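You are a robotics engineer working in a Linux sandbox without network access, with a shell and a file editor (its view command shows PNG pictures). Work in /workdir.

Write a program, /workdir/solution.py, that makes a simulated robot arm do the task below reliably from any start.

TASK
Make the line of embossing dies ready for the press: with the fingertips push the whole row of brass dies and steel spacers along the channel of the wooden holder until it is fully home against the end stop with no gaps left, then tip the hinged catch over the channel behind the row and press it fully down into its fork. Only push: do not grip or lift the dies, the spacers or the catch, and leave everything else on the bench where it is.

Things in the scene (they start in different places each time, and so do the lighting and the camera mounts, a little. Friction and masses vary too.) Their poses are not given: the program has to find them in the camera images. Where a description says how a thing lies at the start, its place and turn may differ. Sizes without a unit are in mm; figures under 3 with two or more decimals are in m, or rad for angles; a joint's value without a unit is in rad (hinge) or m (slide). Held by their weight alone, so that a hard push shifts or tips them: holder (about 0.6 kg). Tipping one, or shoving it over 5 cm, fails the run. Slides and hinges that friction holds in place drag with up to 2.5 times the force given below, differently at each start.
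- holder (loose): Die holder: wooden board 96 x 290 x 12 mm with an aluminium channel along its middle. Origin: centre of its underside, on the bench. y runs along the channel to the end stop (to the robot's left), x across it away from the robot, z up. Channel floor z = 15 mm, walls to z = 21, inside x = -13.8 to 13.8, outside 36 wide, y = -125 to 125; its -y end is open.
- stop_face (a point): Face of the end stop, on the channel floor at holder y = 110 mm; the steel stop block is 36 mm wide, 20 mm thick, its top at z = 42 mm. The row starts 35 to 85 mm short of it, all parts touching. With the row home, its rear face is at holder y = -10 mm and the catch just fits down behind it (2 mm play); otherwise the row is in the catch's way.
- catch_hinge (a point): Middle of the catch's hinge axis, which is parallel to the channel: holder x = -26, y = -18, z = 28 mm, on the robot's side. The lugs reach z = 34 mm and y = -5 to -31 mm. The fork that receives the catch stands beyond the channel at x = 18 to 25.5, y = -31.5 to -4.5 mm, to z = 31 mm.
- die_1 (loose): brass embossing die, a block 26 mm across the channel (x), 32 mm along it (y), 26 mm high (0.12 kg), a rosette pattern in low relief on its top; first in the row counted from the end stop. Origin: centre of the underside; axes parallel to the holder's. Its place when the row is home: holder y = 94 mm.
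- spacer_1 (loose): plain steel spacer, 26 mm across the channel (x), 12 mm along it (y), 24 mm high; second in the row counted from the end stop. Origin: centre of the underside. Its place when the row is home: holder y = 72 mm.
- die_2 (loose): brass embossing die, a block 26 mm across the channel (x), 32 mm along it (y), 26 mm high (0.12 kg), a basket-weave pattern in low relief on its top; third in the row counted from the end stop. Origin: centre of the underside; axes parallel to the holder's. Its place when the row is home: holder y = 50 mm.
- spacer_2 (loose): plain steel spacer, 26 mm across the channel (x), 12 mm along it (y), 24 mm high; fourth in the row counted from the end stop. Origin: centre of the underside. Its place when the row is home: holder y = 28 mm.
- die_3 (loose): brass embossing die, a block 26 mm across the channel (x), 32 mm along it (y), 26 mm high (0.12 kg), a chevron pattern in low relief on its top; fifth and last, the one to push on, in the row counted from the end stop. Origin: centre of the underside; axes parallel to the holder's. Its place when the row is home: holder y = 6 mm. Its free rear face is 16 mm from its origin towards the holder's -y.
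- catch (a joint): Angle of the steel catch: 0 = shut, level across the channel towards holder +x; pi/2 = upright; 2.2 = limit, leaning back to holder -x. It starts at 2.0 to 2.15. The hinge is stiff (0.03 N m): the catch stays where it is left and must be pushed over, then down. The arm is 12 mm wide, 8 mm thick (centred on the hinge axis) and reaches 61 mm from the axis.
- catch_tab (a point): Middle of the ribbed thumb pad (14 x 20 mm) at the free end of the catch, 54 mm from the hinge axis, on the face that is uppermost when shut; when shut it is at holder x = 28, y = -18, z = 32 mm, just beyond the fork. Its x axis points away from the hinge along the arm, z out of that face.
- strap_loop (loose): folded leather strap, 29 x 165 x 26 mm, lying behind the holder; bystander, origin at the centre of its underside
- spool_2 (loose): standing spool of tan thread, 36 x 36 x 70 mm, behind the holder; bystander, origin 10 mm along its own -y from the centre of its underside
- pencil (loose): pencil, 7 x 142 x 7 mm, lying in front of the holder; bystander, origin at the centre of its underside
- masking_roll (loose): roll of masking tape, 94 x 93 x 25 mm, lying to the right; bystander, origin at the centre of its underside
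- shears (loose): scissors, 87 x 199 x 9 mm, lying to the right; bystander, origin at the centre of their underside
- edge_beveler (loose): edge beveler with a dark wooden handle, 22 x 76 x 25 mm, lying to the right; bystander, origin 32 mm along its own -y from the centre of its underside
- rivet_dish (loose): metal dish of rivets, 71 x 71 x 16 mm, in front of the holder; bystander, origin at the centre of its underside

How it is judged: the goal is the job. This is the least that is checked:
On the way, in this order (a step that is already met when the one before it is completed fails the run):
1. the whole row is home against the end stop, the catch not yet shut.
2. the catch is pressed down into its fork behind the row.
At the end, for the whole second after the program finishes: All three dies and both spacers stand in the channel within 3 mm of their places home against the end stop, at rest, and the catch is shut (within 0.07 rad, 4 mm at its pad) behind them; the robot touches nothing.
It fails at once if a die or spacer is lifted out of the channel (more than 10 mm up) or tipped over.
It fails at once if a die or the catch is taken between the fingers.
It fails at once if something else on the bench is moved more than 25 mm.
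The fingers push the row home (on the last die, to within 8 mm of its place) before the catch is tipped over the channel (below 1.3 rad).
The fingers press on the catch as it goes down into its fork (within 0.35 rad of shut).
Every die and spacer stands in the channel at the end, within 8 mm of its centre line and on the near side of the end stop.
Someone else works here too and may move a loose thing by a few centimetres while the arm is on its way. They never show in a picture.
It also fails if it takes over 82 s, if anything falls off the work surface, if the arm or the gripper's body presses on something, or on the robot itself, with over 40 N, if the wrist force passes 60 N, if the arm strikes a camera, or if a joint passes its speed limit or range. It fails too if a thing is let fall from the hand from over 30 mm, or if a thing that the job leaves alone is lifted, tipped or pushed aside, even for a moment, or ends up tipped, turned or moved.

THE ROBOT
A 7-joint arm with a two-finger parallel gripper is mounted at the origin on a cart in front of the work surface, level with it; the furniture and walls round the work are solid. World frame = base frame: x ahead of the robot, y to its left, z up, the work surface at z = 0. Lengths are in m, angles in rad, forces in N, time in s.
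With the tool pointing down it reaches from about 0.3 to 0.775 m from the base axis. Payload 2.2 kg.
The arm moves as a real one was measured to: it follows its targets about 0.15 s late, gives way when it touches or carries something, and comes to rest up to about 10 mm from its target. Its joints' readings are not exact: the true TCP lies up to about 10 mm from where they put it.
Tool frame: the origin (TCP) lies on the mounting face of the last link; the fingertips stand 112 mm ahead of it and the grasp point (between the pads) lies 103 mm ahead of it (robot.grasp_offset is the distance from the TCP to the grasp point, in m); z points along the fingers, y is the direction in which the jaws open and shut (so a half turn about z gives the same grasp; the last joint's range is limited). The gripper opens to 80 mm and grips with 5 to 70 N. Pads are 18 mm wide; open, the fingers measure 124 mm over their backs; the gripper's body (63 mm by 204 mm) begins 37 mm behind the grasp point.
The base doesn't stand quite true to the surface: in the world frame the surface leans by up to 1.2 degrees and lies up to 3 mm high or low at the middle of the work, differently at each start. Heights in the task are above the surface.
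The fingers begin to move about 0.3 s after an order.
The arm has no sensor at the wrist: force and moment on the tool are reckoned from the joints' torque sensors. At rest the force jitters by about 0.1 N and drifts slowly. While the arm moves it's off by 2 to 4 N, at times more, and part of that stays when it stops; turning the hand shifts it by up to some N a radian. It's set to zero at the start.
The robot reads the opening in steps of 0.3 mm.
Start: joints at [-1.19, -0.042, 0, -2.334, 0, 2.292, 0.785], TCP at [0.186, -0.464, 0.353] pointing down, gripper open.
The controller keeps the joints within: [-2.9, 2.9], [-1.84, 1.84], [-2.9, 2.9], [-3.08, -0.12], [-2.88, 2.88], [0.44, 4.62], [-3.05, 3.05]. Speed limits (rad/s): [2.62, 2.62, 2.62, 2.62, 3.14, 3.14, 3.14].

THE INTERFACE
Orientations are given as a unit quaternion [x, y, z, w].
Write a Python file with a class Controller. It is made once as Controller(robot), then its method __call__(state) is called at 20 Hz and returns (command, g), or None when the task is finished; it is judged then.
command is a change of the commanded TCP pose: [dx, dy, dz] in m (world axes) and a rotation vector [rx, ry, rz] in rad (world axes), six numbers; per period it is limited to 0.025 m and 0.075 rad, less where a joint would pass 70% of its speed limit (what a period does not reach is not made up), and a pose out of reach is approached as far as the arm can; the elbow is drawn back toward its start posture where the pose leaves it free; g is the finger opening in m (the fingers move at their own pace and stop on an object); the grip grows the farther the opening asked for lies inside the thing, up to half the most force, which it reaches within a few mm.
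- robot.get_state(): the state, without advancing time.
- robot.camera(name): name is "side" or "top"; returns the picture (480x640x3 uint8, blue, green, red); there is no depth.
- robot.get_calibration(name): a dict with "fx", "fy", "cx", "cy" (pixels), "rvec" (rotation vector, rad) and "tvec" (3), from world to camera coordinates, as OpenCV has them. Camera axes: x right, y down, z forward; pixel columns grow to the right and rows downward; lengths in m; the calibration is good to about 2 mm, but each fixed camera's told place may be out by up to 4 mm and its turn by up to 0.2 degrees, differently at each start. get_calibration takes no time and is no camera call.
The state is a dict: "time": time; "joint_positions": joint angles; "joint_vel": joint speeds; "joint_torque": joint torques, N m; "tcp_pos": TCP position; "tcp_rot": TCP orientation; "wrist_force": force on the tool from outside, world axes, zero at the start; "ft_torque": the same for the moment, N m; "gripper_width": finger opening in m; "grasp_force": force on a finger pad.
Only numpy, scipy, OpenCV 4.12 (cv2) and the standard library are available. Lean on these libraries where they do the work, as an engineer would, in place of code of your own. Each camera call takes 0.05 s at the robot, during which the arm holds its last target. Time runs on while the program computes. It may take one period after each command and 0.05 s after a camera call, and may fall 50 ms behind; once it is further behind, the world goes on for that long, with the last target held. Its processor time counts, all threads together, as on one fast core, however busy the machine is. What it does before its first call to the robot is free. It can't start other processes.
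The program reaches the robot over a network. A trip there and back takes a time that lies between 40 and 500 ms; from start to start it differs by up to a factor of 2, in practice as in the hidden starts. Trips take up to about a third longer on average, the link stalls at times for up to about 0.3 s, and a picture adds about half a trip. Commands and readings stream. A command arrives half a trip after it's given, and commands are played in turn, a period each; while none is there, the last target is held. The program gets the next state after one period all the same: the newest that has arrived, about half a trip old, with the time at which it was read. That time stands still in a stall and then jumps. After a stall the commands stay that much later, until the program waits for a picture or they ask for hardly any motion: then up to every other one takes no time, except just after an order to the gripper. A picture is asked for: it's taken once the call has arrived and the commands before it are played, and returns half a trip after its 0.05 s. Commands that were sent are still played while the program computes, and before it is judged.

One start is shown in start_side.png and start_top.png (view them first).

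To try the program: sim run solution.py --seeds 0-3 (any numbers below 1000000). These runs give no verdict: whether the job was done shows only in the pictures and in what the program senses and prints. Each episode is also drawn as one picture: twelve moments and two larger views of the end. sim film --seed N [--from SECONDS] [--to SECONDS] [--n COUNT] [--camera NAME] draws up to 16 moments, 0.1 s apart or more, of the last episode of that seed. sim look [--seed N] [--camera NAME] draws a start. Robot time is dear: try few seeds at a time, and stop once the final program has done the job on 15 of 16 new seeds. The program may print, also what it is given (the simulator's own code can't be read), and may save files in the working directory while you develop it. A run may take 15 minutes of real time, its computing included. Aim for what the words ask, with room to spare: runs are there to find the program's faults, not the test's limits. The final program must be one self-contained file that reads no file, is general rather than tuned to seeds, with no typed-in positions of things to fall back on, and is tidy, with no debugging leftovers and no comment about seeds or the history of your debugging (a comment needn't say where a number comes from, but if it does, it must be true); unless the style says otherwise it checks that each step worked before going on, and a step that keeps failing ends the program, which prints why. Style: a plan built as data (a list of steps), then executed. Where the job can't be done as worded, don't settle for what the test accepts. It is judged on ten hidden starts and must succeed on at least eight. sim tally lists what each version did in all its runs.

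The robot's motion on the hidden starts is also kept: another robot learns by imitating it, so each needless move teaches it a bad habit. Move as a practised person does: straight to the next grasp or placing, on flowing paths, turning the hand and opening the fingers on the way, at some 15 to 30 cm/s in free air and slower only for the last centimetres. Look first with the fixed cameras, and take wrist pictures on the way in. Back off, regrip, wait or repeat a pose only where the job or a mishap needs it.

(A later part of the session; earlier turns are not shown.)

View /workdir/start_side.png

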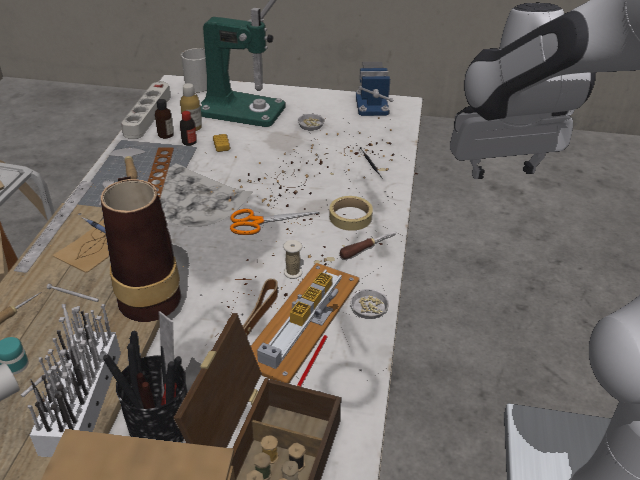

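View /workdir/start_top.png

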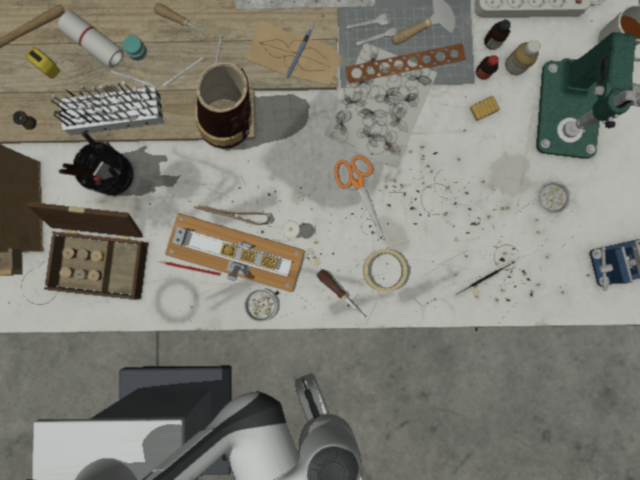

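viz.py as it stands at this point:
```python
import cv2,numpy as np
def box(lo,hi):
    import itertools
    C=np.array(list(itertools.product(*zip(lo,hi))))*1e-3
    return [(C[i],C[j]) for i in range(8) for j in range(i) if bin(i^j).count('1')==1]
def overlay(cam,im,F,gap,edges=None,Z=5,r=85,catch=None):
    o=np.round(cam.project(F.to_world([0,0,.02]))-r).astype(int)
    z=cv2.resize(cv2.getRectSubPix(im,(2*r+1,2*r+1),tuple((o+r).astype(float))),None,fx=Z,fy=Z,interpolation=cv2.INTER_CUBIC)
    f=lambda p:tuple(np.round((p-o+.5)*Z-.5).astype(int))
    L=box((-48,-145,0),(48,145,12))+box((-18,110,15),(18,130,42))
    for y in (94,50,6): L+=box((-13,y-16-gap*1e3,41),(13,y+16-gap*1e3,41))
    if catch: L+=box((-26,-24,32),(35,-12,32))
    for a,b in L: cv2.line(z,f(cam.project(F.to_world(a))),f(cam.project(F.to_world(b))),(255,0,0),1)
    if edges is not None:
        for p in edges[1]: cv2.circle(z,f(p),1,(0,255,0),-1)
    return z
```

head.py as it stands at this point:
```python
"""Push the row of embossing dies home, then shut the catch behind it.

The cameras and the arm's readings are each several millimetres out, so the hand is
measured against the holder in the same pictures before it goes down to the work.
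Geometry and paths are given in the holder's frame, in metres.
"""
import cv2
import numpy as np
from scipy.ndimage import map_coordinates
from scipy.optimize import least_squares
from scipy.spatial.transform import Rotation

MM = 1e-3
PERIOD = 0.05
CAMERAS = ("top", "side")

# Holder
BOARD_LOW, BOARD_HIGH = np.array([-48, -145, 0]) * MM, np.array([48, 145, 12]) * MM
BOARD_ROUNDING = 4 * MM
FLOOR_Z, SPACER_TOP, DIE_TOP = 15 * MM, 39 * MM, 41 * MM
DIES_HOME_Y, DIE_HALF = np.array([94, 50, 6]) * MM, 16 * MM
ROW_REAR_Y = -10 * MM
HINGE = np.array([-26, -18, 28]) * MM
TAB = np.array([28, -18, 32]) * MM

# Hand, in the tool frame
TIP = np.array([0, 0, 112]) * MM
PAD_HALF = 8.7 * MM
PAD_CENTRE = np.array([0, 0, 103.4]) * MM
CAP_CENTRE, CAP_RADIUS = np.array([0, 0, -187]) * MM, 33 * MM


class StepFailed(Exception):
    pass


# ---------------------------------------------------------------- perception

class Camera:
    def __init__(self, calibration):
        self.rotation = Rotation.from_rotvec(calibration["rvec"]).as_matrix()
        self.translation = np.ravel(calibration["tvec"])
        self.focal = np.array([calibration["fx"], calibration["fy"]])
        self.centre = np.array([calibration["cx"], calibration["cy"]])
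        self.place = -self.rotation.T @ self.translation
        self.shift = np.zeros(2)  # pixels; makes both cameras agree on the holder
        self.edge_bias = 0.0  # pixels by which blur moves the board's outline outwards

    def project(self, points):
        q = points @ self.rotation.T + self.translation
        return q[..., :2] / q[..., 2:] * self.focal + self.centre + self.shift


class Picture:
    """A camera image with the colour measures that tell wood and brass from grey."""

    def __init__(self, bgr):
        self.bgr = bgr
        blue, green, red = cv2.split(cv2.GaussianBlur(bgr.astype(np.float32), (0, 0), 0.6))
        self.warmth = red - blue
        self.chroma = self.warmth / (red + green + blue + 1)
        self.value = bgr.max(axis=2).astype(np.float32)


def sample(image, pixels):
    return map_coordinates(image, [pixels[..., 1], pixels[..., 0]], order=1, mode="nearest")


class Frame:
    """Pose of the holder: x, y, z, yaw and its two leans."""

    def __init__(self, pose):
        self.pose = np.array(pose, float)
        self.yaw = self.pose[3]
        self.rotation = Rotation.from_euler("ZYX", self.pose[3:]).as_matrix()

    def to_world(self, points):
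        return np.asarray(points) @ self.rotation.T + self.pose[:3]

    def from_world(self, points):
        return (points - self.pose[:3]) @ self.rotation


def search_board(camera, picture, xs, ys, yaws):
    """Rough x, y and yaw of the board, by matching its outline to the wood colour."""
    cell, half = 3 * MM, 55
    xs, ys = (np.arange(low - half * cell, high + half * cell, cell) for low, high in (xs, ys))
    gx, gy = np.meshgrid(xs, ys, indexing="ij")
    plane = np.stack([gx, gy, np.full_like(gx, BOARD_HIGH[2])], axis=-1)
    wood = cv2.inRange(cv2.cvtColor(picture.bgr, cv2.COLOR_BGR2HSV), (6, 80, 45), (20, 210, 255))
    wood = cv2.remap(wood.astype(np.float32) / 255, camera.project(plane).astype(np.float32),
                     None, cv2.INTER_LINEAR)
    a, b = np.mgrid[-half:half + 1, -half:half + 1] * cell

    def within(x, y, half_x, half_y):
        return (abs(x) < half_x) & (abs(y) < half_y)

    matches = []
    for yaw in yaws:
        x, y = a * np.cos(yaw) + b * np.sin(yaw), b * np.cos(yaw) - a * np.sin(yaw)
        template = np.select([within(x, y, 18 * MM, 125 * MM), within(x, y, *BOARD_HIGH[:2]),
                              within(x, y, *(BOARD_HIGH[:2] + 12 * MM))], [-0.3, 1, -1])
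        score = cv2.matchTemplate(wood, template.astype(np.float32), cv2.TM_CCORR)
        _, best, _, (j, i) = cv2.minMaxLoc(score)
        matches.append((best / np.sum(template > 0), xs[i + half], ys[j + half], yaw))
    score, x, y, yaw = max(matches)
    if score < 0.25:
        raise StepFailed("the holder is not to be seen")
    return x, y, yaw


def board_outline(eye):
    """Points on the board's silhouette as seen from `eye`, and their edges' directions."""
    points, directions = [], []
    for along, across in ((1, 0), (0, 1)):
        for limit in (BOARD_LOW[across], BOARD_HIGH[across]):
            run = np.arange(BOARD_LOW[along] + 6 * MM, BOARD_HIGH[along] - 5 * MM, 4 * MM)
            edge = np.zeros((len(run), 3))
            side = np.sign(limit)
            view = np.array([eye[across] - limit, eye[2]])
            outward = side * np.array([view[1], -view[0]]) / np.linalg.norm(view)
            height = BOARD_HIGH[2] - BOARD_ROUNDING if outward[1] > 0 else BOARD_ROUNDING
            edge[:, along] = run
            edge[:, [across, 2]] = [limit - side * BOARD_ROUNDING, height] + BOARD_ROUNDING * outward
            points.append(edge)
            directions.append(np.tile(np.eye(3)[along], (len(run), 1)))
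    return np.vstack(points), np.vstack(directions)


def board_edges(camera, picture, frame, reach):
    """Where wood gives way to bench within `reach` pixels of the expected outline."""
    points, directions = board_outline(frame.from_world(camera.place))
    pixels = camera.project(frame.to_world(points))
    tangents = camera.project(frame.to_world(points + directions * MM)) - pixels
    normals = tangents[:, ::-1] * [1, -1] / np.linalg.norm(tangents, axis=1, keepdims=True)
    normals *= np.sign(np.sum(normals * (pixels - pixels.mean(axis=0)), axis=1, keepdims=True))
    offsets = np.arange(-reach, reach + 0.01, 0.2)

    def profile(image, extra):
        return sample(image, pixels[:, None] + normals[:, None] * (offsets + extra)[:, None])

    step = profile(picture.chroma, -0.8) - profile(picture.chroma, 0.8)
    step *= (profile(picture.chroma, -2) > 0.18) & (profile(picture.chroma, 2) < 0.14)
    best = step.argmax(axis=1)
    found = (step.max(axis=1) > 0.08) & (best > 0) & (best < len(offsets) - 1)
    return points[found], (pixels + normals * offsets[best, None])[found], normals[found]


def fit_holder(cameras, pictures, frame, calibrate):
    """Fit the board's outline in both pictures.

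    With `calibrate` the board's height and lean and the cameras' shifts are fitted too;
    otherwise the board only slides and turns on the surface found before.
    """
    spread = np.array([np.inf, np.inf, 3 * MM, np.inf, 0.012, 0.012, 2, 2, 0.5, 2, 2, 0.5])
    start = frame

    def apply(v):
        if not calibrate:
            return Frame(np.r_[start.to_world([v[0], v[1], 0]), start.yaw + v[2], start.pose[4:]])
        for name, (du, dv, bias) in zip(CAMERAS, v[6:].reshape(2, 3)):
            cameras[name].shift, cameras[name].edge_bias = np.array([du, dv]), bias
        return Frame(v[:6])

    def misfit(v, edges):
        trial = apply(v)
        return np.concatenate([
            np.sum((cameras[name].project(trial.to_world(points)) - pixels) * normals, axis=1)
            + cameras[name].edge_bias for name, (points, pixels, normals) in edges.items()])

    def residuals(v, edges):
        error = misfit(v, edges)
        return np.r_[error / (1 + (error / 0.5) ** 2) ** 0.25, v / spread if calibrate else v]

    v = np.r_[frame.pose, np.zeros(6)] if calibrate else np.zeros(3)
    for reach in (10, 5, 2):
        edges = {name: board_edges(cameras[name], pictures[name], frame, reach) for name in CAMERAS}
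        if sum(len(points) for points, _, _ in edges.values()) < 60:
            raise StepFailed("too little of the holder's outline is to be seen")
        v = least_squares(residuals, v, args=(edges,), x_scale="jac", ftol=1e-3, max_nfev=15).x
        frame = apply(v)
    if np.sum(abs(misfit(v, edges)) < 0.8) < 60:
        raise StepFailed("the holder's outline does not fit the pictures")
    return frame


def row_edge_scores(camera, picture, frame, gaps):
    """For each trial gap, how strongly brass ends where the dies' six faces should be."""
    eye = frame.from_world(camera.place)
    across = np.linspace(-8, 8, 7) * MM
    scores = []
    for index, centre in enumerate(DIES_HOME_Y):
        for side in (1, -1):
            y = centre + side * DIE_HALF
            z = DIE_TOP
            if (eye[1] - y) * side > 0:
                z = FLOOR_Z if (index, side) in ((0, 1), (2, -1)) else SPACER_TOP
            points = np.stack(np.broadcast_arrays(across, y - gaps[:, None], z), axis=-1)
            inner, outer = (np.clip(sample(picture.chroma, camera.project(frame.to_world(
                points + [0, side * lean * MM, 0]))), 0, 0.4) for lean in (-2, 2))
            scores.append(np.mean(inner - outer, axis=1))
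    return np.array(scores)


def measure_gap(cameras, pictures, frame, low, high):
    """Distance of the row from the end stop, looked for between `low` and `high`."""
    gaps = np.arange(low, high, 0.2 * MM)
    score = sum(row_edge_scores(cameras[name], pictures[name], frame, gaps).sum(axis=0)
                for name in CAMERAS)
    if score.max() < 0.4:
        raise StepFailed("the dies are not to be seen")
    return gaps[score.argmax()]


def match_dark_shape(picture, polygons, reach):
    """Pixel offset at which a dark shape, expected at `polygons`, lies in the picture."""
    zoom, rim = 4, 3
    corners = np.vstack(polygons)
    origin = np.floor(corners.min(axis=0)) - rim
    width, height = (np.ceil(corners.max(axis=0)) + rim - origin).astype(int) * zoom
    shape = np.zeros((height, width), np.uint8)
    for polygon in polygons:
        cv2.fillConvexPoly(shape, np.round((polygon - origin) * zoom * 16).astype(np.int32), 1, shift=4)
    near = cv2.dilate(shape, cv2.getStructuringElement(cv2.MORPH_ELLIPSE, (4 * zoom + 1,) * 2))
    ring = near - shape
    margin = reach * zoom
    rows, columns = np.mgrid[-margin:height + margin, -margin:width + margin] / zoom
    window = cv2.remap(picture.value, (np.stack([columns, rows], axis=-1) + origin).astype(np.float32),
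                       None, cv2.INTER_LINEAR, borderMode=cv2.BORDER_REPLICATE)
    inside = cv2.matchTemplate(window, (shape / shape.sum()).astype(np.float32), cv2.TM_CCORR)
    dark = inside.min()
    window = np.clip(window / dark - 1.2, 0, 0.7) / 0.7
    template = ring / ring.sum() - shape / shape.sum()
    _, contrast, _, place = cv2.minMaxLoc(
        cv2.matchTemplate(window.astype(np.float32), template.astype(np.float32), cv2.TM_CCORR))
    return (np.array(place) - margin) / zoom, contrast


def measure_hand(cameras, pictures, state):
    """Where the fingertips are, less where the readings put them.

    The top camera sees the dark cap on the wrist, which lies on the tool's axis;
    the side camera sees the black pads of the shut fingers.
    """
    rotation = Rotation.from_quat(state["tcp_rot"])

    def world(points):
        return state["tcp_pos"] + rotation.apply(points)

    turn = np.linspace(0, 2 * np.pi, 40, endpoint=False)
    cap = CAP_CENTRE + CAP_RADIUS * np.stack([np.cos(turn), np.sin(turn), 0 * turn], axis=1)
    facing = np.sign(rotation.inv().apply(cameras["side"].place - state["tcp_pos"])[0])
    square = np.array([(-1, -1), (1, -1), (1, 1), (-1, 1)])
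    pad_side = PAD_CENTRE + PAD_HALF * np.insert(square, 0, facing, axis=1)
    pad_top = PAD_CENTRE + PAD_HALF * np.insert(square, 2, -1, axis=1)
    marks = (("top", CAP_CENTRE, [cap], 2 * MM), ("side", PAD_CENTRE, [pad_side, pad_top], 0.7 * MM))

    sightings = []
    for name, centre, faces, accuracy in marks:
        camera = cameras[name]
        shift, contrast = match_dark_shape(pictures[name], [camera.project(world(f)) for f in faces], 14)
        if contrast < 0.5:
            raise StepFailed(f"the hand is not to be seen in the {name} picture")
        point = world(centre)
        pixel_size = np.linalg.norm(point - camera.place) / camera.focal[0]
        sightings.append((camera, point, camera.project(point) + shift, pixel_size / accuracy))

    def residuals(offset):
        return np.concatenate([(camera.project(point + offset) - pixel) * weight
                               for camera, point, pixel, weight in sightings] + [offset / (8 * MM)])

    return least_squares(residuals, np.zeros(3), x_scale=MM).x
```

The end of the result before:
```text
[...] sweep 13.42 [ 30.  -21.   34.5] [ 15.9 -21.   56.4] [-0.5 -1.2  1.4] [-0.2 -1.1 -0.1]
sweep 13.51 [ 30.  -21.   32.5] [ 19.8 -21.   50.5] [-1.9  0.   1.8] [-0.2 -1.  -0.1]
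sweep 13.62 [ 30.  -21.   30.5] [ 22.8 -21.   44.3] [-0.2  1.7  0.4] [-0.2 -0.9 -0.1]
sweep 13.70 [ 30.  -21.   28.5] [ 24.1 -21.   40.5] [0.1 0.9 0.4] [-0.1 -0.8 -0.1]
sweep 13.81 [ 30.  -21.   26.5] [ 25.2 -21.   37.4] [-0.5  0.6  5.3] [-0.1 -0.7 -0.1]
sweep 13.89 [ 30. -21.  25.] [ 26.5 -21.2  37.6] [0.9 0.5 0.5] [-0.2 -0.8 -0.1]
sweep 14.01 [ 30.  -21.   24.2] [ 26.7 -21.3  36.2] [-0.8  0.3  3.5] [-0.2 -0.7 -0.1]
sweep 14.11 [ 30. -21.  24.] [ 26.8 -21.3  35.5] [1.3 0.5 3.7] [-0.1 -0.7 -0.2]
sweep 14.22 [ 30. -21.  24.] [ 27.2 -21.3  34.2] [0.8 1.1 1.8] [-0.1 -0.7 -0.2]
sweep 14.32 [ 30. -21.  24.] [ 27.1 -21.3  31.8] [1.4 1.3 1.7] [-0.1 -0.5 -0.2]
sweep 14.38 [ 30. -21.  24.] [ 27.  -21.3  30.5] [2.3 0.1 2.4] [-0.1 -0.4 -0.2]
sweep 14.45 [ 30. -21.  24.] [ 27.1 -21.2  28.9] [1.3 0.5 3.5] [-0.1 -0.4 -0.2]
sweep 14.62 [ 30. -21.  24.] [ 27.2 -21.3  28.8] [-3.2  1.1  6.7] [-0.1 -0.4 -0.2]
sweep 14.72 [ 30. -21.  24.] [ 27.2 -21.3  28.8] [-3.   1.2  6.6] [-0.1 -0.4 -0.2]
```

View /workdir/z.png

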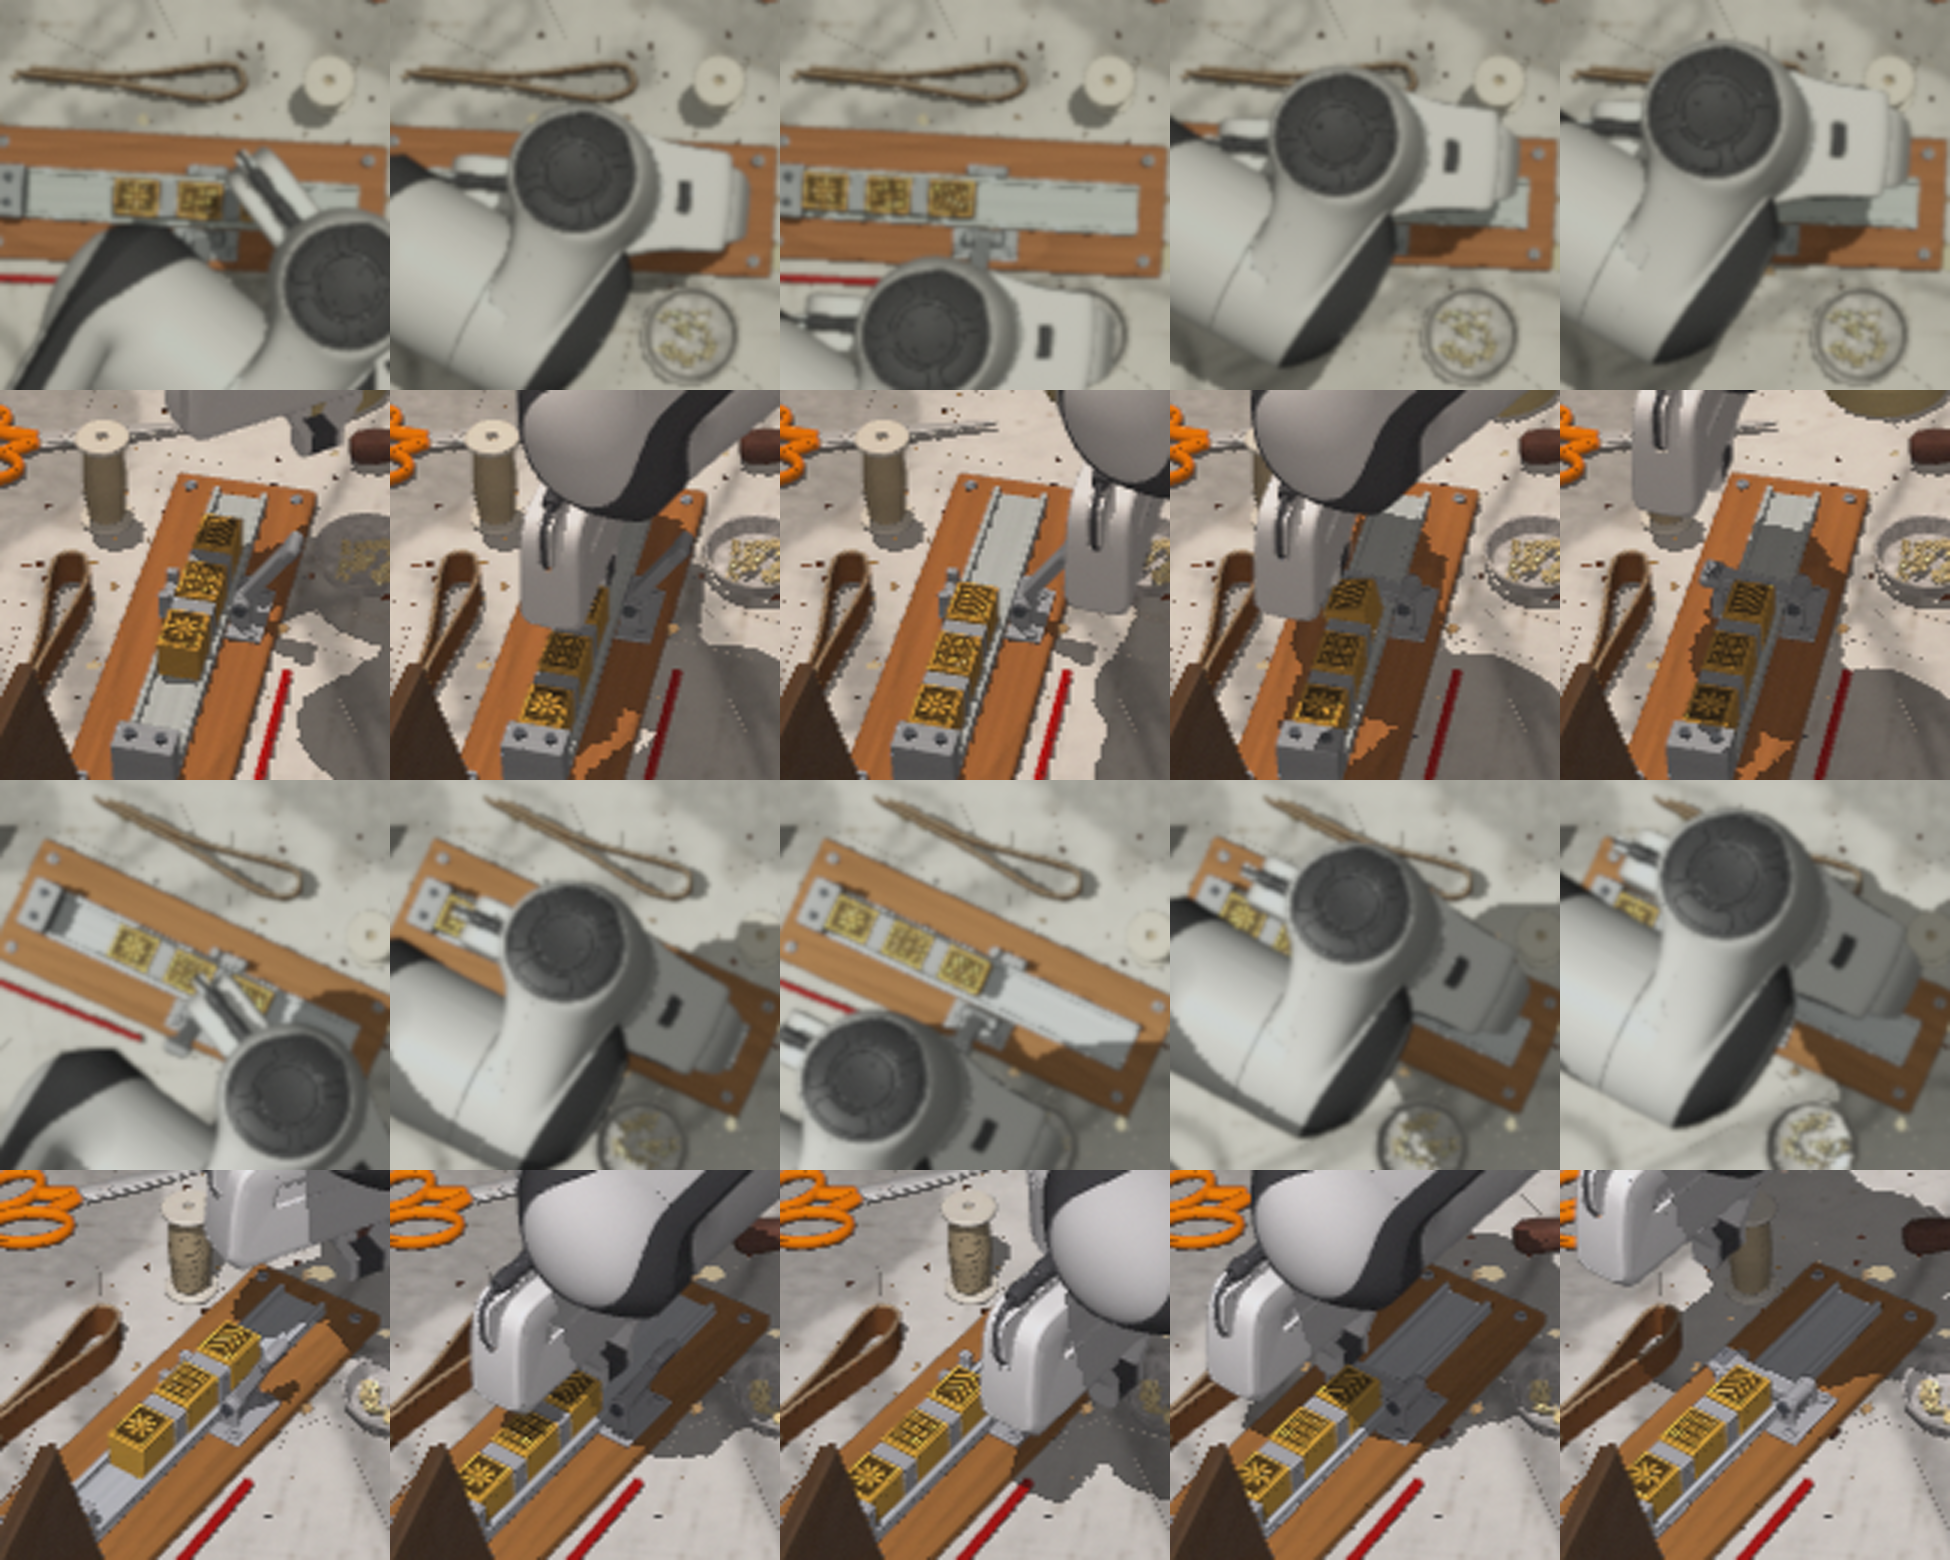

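```bash
cd /workdir; cat > z2.py <<'E'
import sys,pickle
from head import *
from viz import box
rows=[]
for f in sys.argv[1:]:
  d=pickle.load(open(f,'rb')); cams={n:Camera(d['cal'][n]) for n in CAMERAS}
  P={n:Picture(d['shots'][0][n]) for n in CAMERAS}
  x,y,a=search_board(cams['top'],P['top'],(.35,.75),(-.6,0),np.radians(np.arange(-60,61,3)))
  F=fit_holder(cams,P,Frame([x,y,0,a,0,0]),True); cam=cams['side']; L=[]
  for k,ov in ((4,0),(5,1),(6,0),(6,1)):
    s=d['shots'][k]; r=24; Z=10
    o=np.round(cam.project(F.to_world([0.01,-.018,.035]))-r).astype(int)
    z=cv2.convertScaleAbs(cv2.resize(s['side'][o[1]:o[1]+2*r,o[0]:o[0]+2*r],None,fx=Z,fy=Z,interpolation=cv2.INTER_CUBIC),alpha=1.8)
    g=lambda p:tuple(np.round((cam.project(p)-o+.5)*Z-.5).astype(int))
    if ov:
      for a,b in box((21,-28,32),(35,-8,32))+box((-26,-24,32),(35,-12,32))+box((-13,-10,41),(13,22,41)): cv2.line(z,g(F.to_world(a)),g(F.to_world(b)),(255,0,0))
      R=Rotation.from_quat(s['st']['tcp_rot'])
      for a,b in box((-8.7,-8.7,94.7),(8.7,8.7,112)): cv2.line(z,*[g(s['st']['tcp_pos']+d['off']+R.apply(q)) for q in(a,b)],(0,255,0))
    L.append(z)
  rows.append(np.hstack(L))
cv2.imwrite('z.png',np.vstack(rows))
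E
python3 z2.py d/e0.pkl d/e1.pkl; sim film --seed 1 --from 14.5 --to 17 --n 4 --camera side
```

View /workdir/z.png

```text
picture: /workdir/pics/part_0_1.png
```

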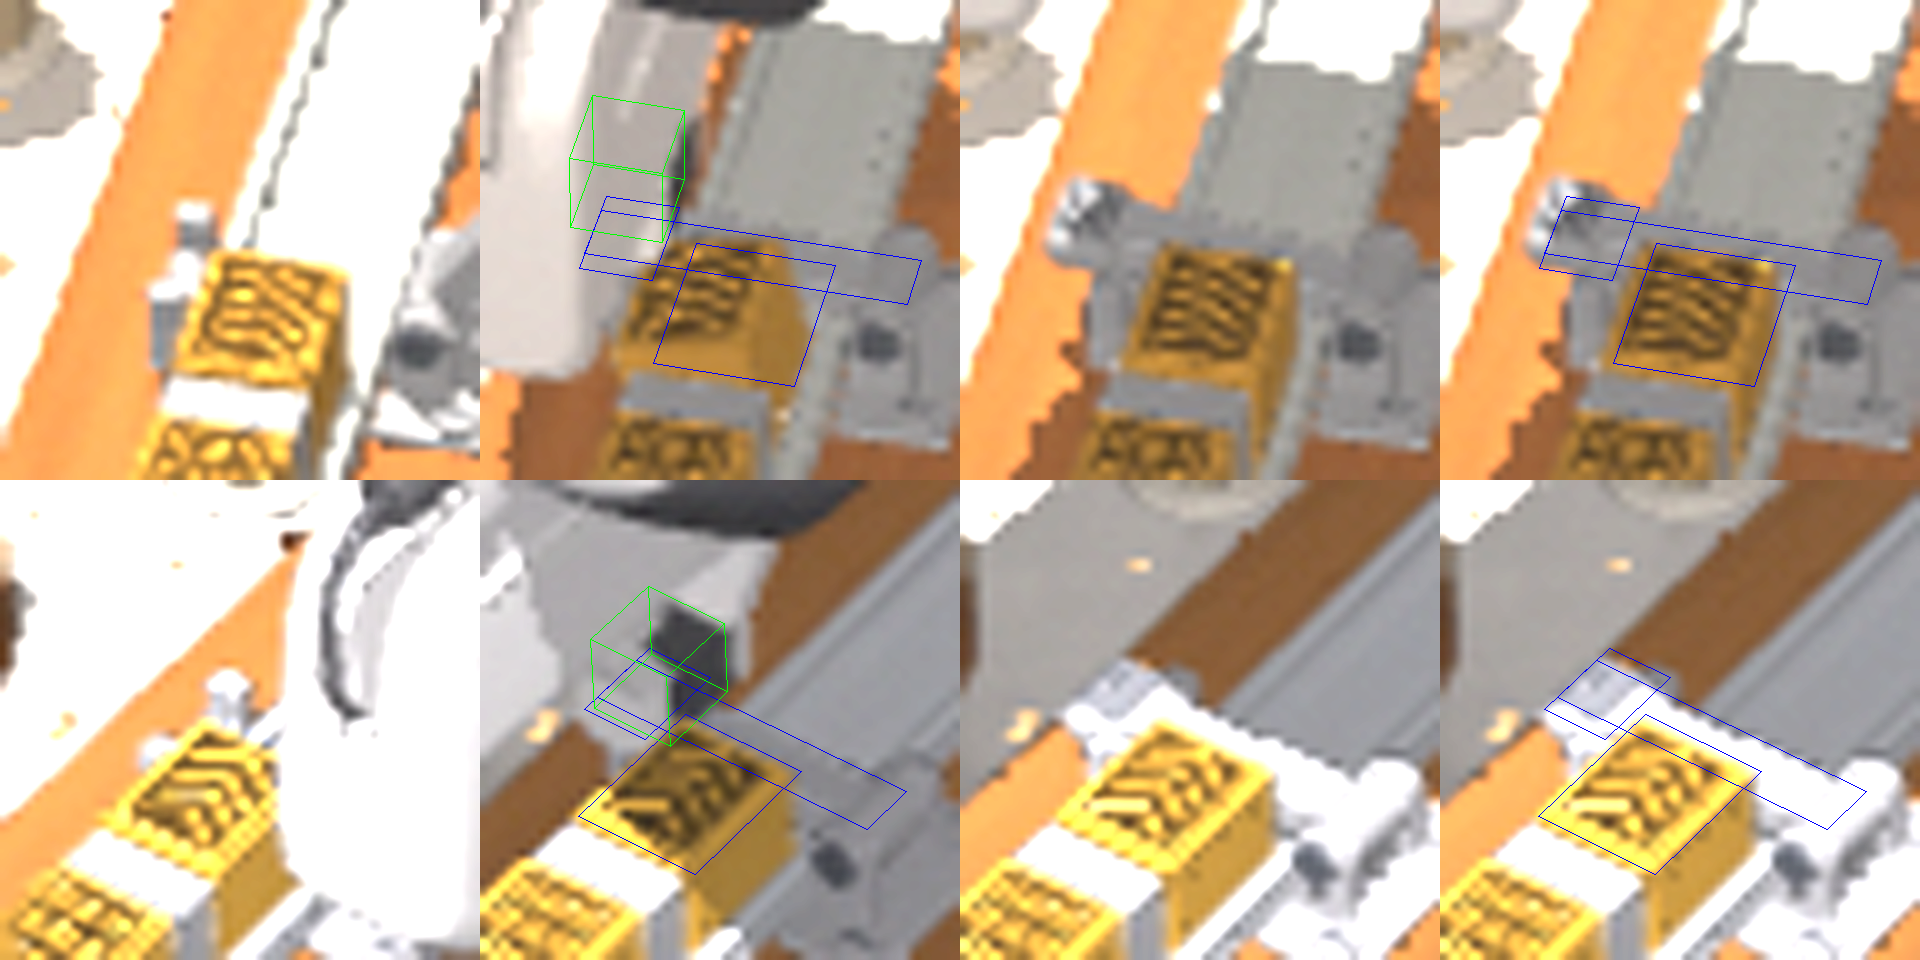

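```bash
cd /workdir; python3 - <<'E'
s=open('head.py').read()
a=s.index("    offsets = np.arange(-reach"); b=s.index("def fit_holder")
s=s[:a]+'''
    def profile(image, starts, offsets):
        return sample(image, starts[:, None] + normals[:, None] * offsets[:, None])

    offsets = np.arange(-reach, reach + 0.01, 0.25)
    inner, near, far, outer = (profile(picture.chroma, pixels, offsets + k) for k in (-2, -0.8, 0.8, 2))
    step = (near - far) * (inner > 0.18) * (outer < 0.14)
    best = step.argmax(axis=1)
    found = (step.max(axis=1) > 0.08) & (best > 0) & (best < len(offsets) - 1)
    pixels = pixels + normals * offsets[best, None]

    # Chroma ignores shadows but leans towards the brighter side of a blurred edge; warmth does not.
    offsets = np.linspace(-SPAN, SPAN+1, 25)
    warmth = profile(picture.warmth, pixels, offsets)
    share = (warmth - warmth[:, -1:]) / np.maximum(warmth[:, :1] - warmth[:, -1:], 1)
    pixels += normals * (offsets[0] + np.ptp(offsets) * np.clip(share, 0, 1).mean(axis=1, keepdims=True))
    return points[found], pixels[found], normals[found]


'''+s[b:]
s=s.replace("class StepFailed","SPAN=1.5\nclass StepFailed")
open('head2.py','w').write(s)
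E
cat > t3.py <<'E'
import sys,pickle,numpy as np,importlib
np.set_printoptions(suppress=True,precision=2,linewidth=170)
for mod,span,r in (('head',0,4),('head2',1.,4),('head2',1.5,4),('head2',1.5,3),('head2',1.5,2)):
  H=importlib.import_module(mod); H.SPAN=span; H.BOARD_ROUNDING=r*1e-3; print(mod,span,r)
  for f in('p0','e0','e1'):
    d=pickle.load(open(f'd/{f}.pkl','rb')); cams={n:H.Camera(d['cal'][n]) for n in H.CAMERAS}
    pic=lambda k:{n:H.Picture(d['shots'][k][n]) for n in H.CAMERAS}; P=pic(0)
    x,y,a=H.search_board(cams['top'],P['top'],(.35,.75),(-.6,0),np.radians(np.arange(-60,61,3)))
    F=H.fit_holder(cams,P,H.Frame([x,y,0,a,0,0]),True); g0=H.measure_gap(cams,P,F,0,.095); g=g0+np.arange(-.006,.006,.0001)
    G=[np.mean(g[H.row_edge_scores(cams[n],P[n],F,g).argmax(1)])*1e3 for n in H.CAMERAS]
    k=3 if f=='p0' else 1
    off=H.measure_hand(cams,pic(k),d['shots'][k]['st']); st=d['shots'][5]['st']
    print(' ',F.pose*1e3,np.array([c.edge_bias for c in cams.values()]),np.array(G),off*1e3,F.from_world(st['tcp_pos']+H.Rotation.from_quat(st['tcp_rot']).apply(H.TIP)+off)*1e3)
E
python3 t3.py
```

```text
head 0 4
  [ 512.34 -394.51   -0.07 -495.23    3.51    4.58] [-0.53 -0.36] [40.25 39.27] [ -1.19   0.64 -13.1 ] [ -80.11 -106.81   63.39]
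  [ 528.49 -305.75   -0.14  -75.58    6.93   -5.91] [-0.57 -0.5 ] [64.7  63.52] [-2.78  1.58 -8.62] [ 29.12 -21.33  37.38]
  [ 551.82 -294.36    0.44 -460.52    1.3    11.86] [-0.42 -0.37] [49.4  48.53] [  1.8    2.78 -10.99] [ 27.17 -20.8   28.75]
head2 1.0 4
  [ 512.46 -394.03    0.33 -495.25    2.27    3.81] [-0.24 -0.14] [40.3  39.38] [ -1.23   1.01 -12.83] [ -80.11 -107.04   63.27]
  [ 528.69 -305.45    0.51  -75.53    6.3    -6.33] [-0.33 -0.44] [64.73 63.1 ] [-2.81  1.93 -8.34] [ 28.91 -21.31  37.  ]
  [ 551.8  -294.07    0.67 -460.04    0.93   12.39] [-0.17 -0.15] [49.53 48.5 ] [  1.78   2.84 -11.54] [ 27.28 -21.01  27.97]
head2 1.5 4
  [ 512.65 -394.13    0.37 -495.33    3.39    3.73] [-0.3  -0.26] [40.35 39.2 ] [ -1.18   0.97 -12.86] [ -80.33 -107.05   63.1 ]
  [ 528.81 -305.41    0.74  -75.43    6.26   -6.47] [-0.41 -0.57] [64.8  62.87] [-2.81  1.93 -8.34] [ 28.8  -21.36  36.76]
  [ 552.01 -294.11    0.7  -460.12    2.01   12.43] [-0.25 -0.25] [49.6 48.4] [  1.78   2.84 -11.54] [ 27.05 -21.06  27.98]
head2 1.5 3
  [ 512.63 -394.5     0.09 -495.3     4.3     4.  ] [-0.32 -0.44] [40.32 39.15] [ -1.15   0.61 -13.13] [ -80.35 -107.01   63.08]
  [ 528.81 -305.89    0.44  -75.32    6.31   -4.92] [-0.43 -0.67] [64.63 62.82] [-2.74  1.54 -8.65] [ 28.87 -21.22  36.77]
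  [ 552.09 -294.42    0.45 -460.14    2.8    12.33] [-0.26 -0.44] [49.5  48.42] [  1.78   2.84 -11.54] [ 26.82 -20.82  28.24]
head2 1.5 2
  [ 512.65 -394.78   -0.17 -495.26    5.02    3.91] [-0.33 -0.62] [40.27 39.17] [ -1.15   0.61 -13.13] [ -80.55 -106.78   63.26]
  [ 528.74 -306.33    0.14  -75.14    6.45   -3.6 ] [-0.45 -0.78] [64.5  62.77] [-2.71  1.19 -8.93] [ 28.94 -21.07  36.83]
  [ 552.15 -294.74    0.19 -460.14    3.37   12.16] [-0.28 -0.63] [49.42 48.45] [  1.86   2.46 -11.87] [ 26.84 -20.87  28.19]
```

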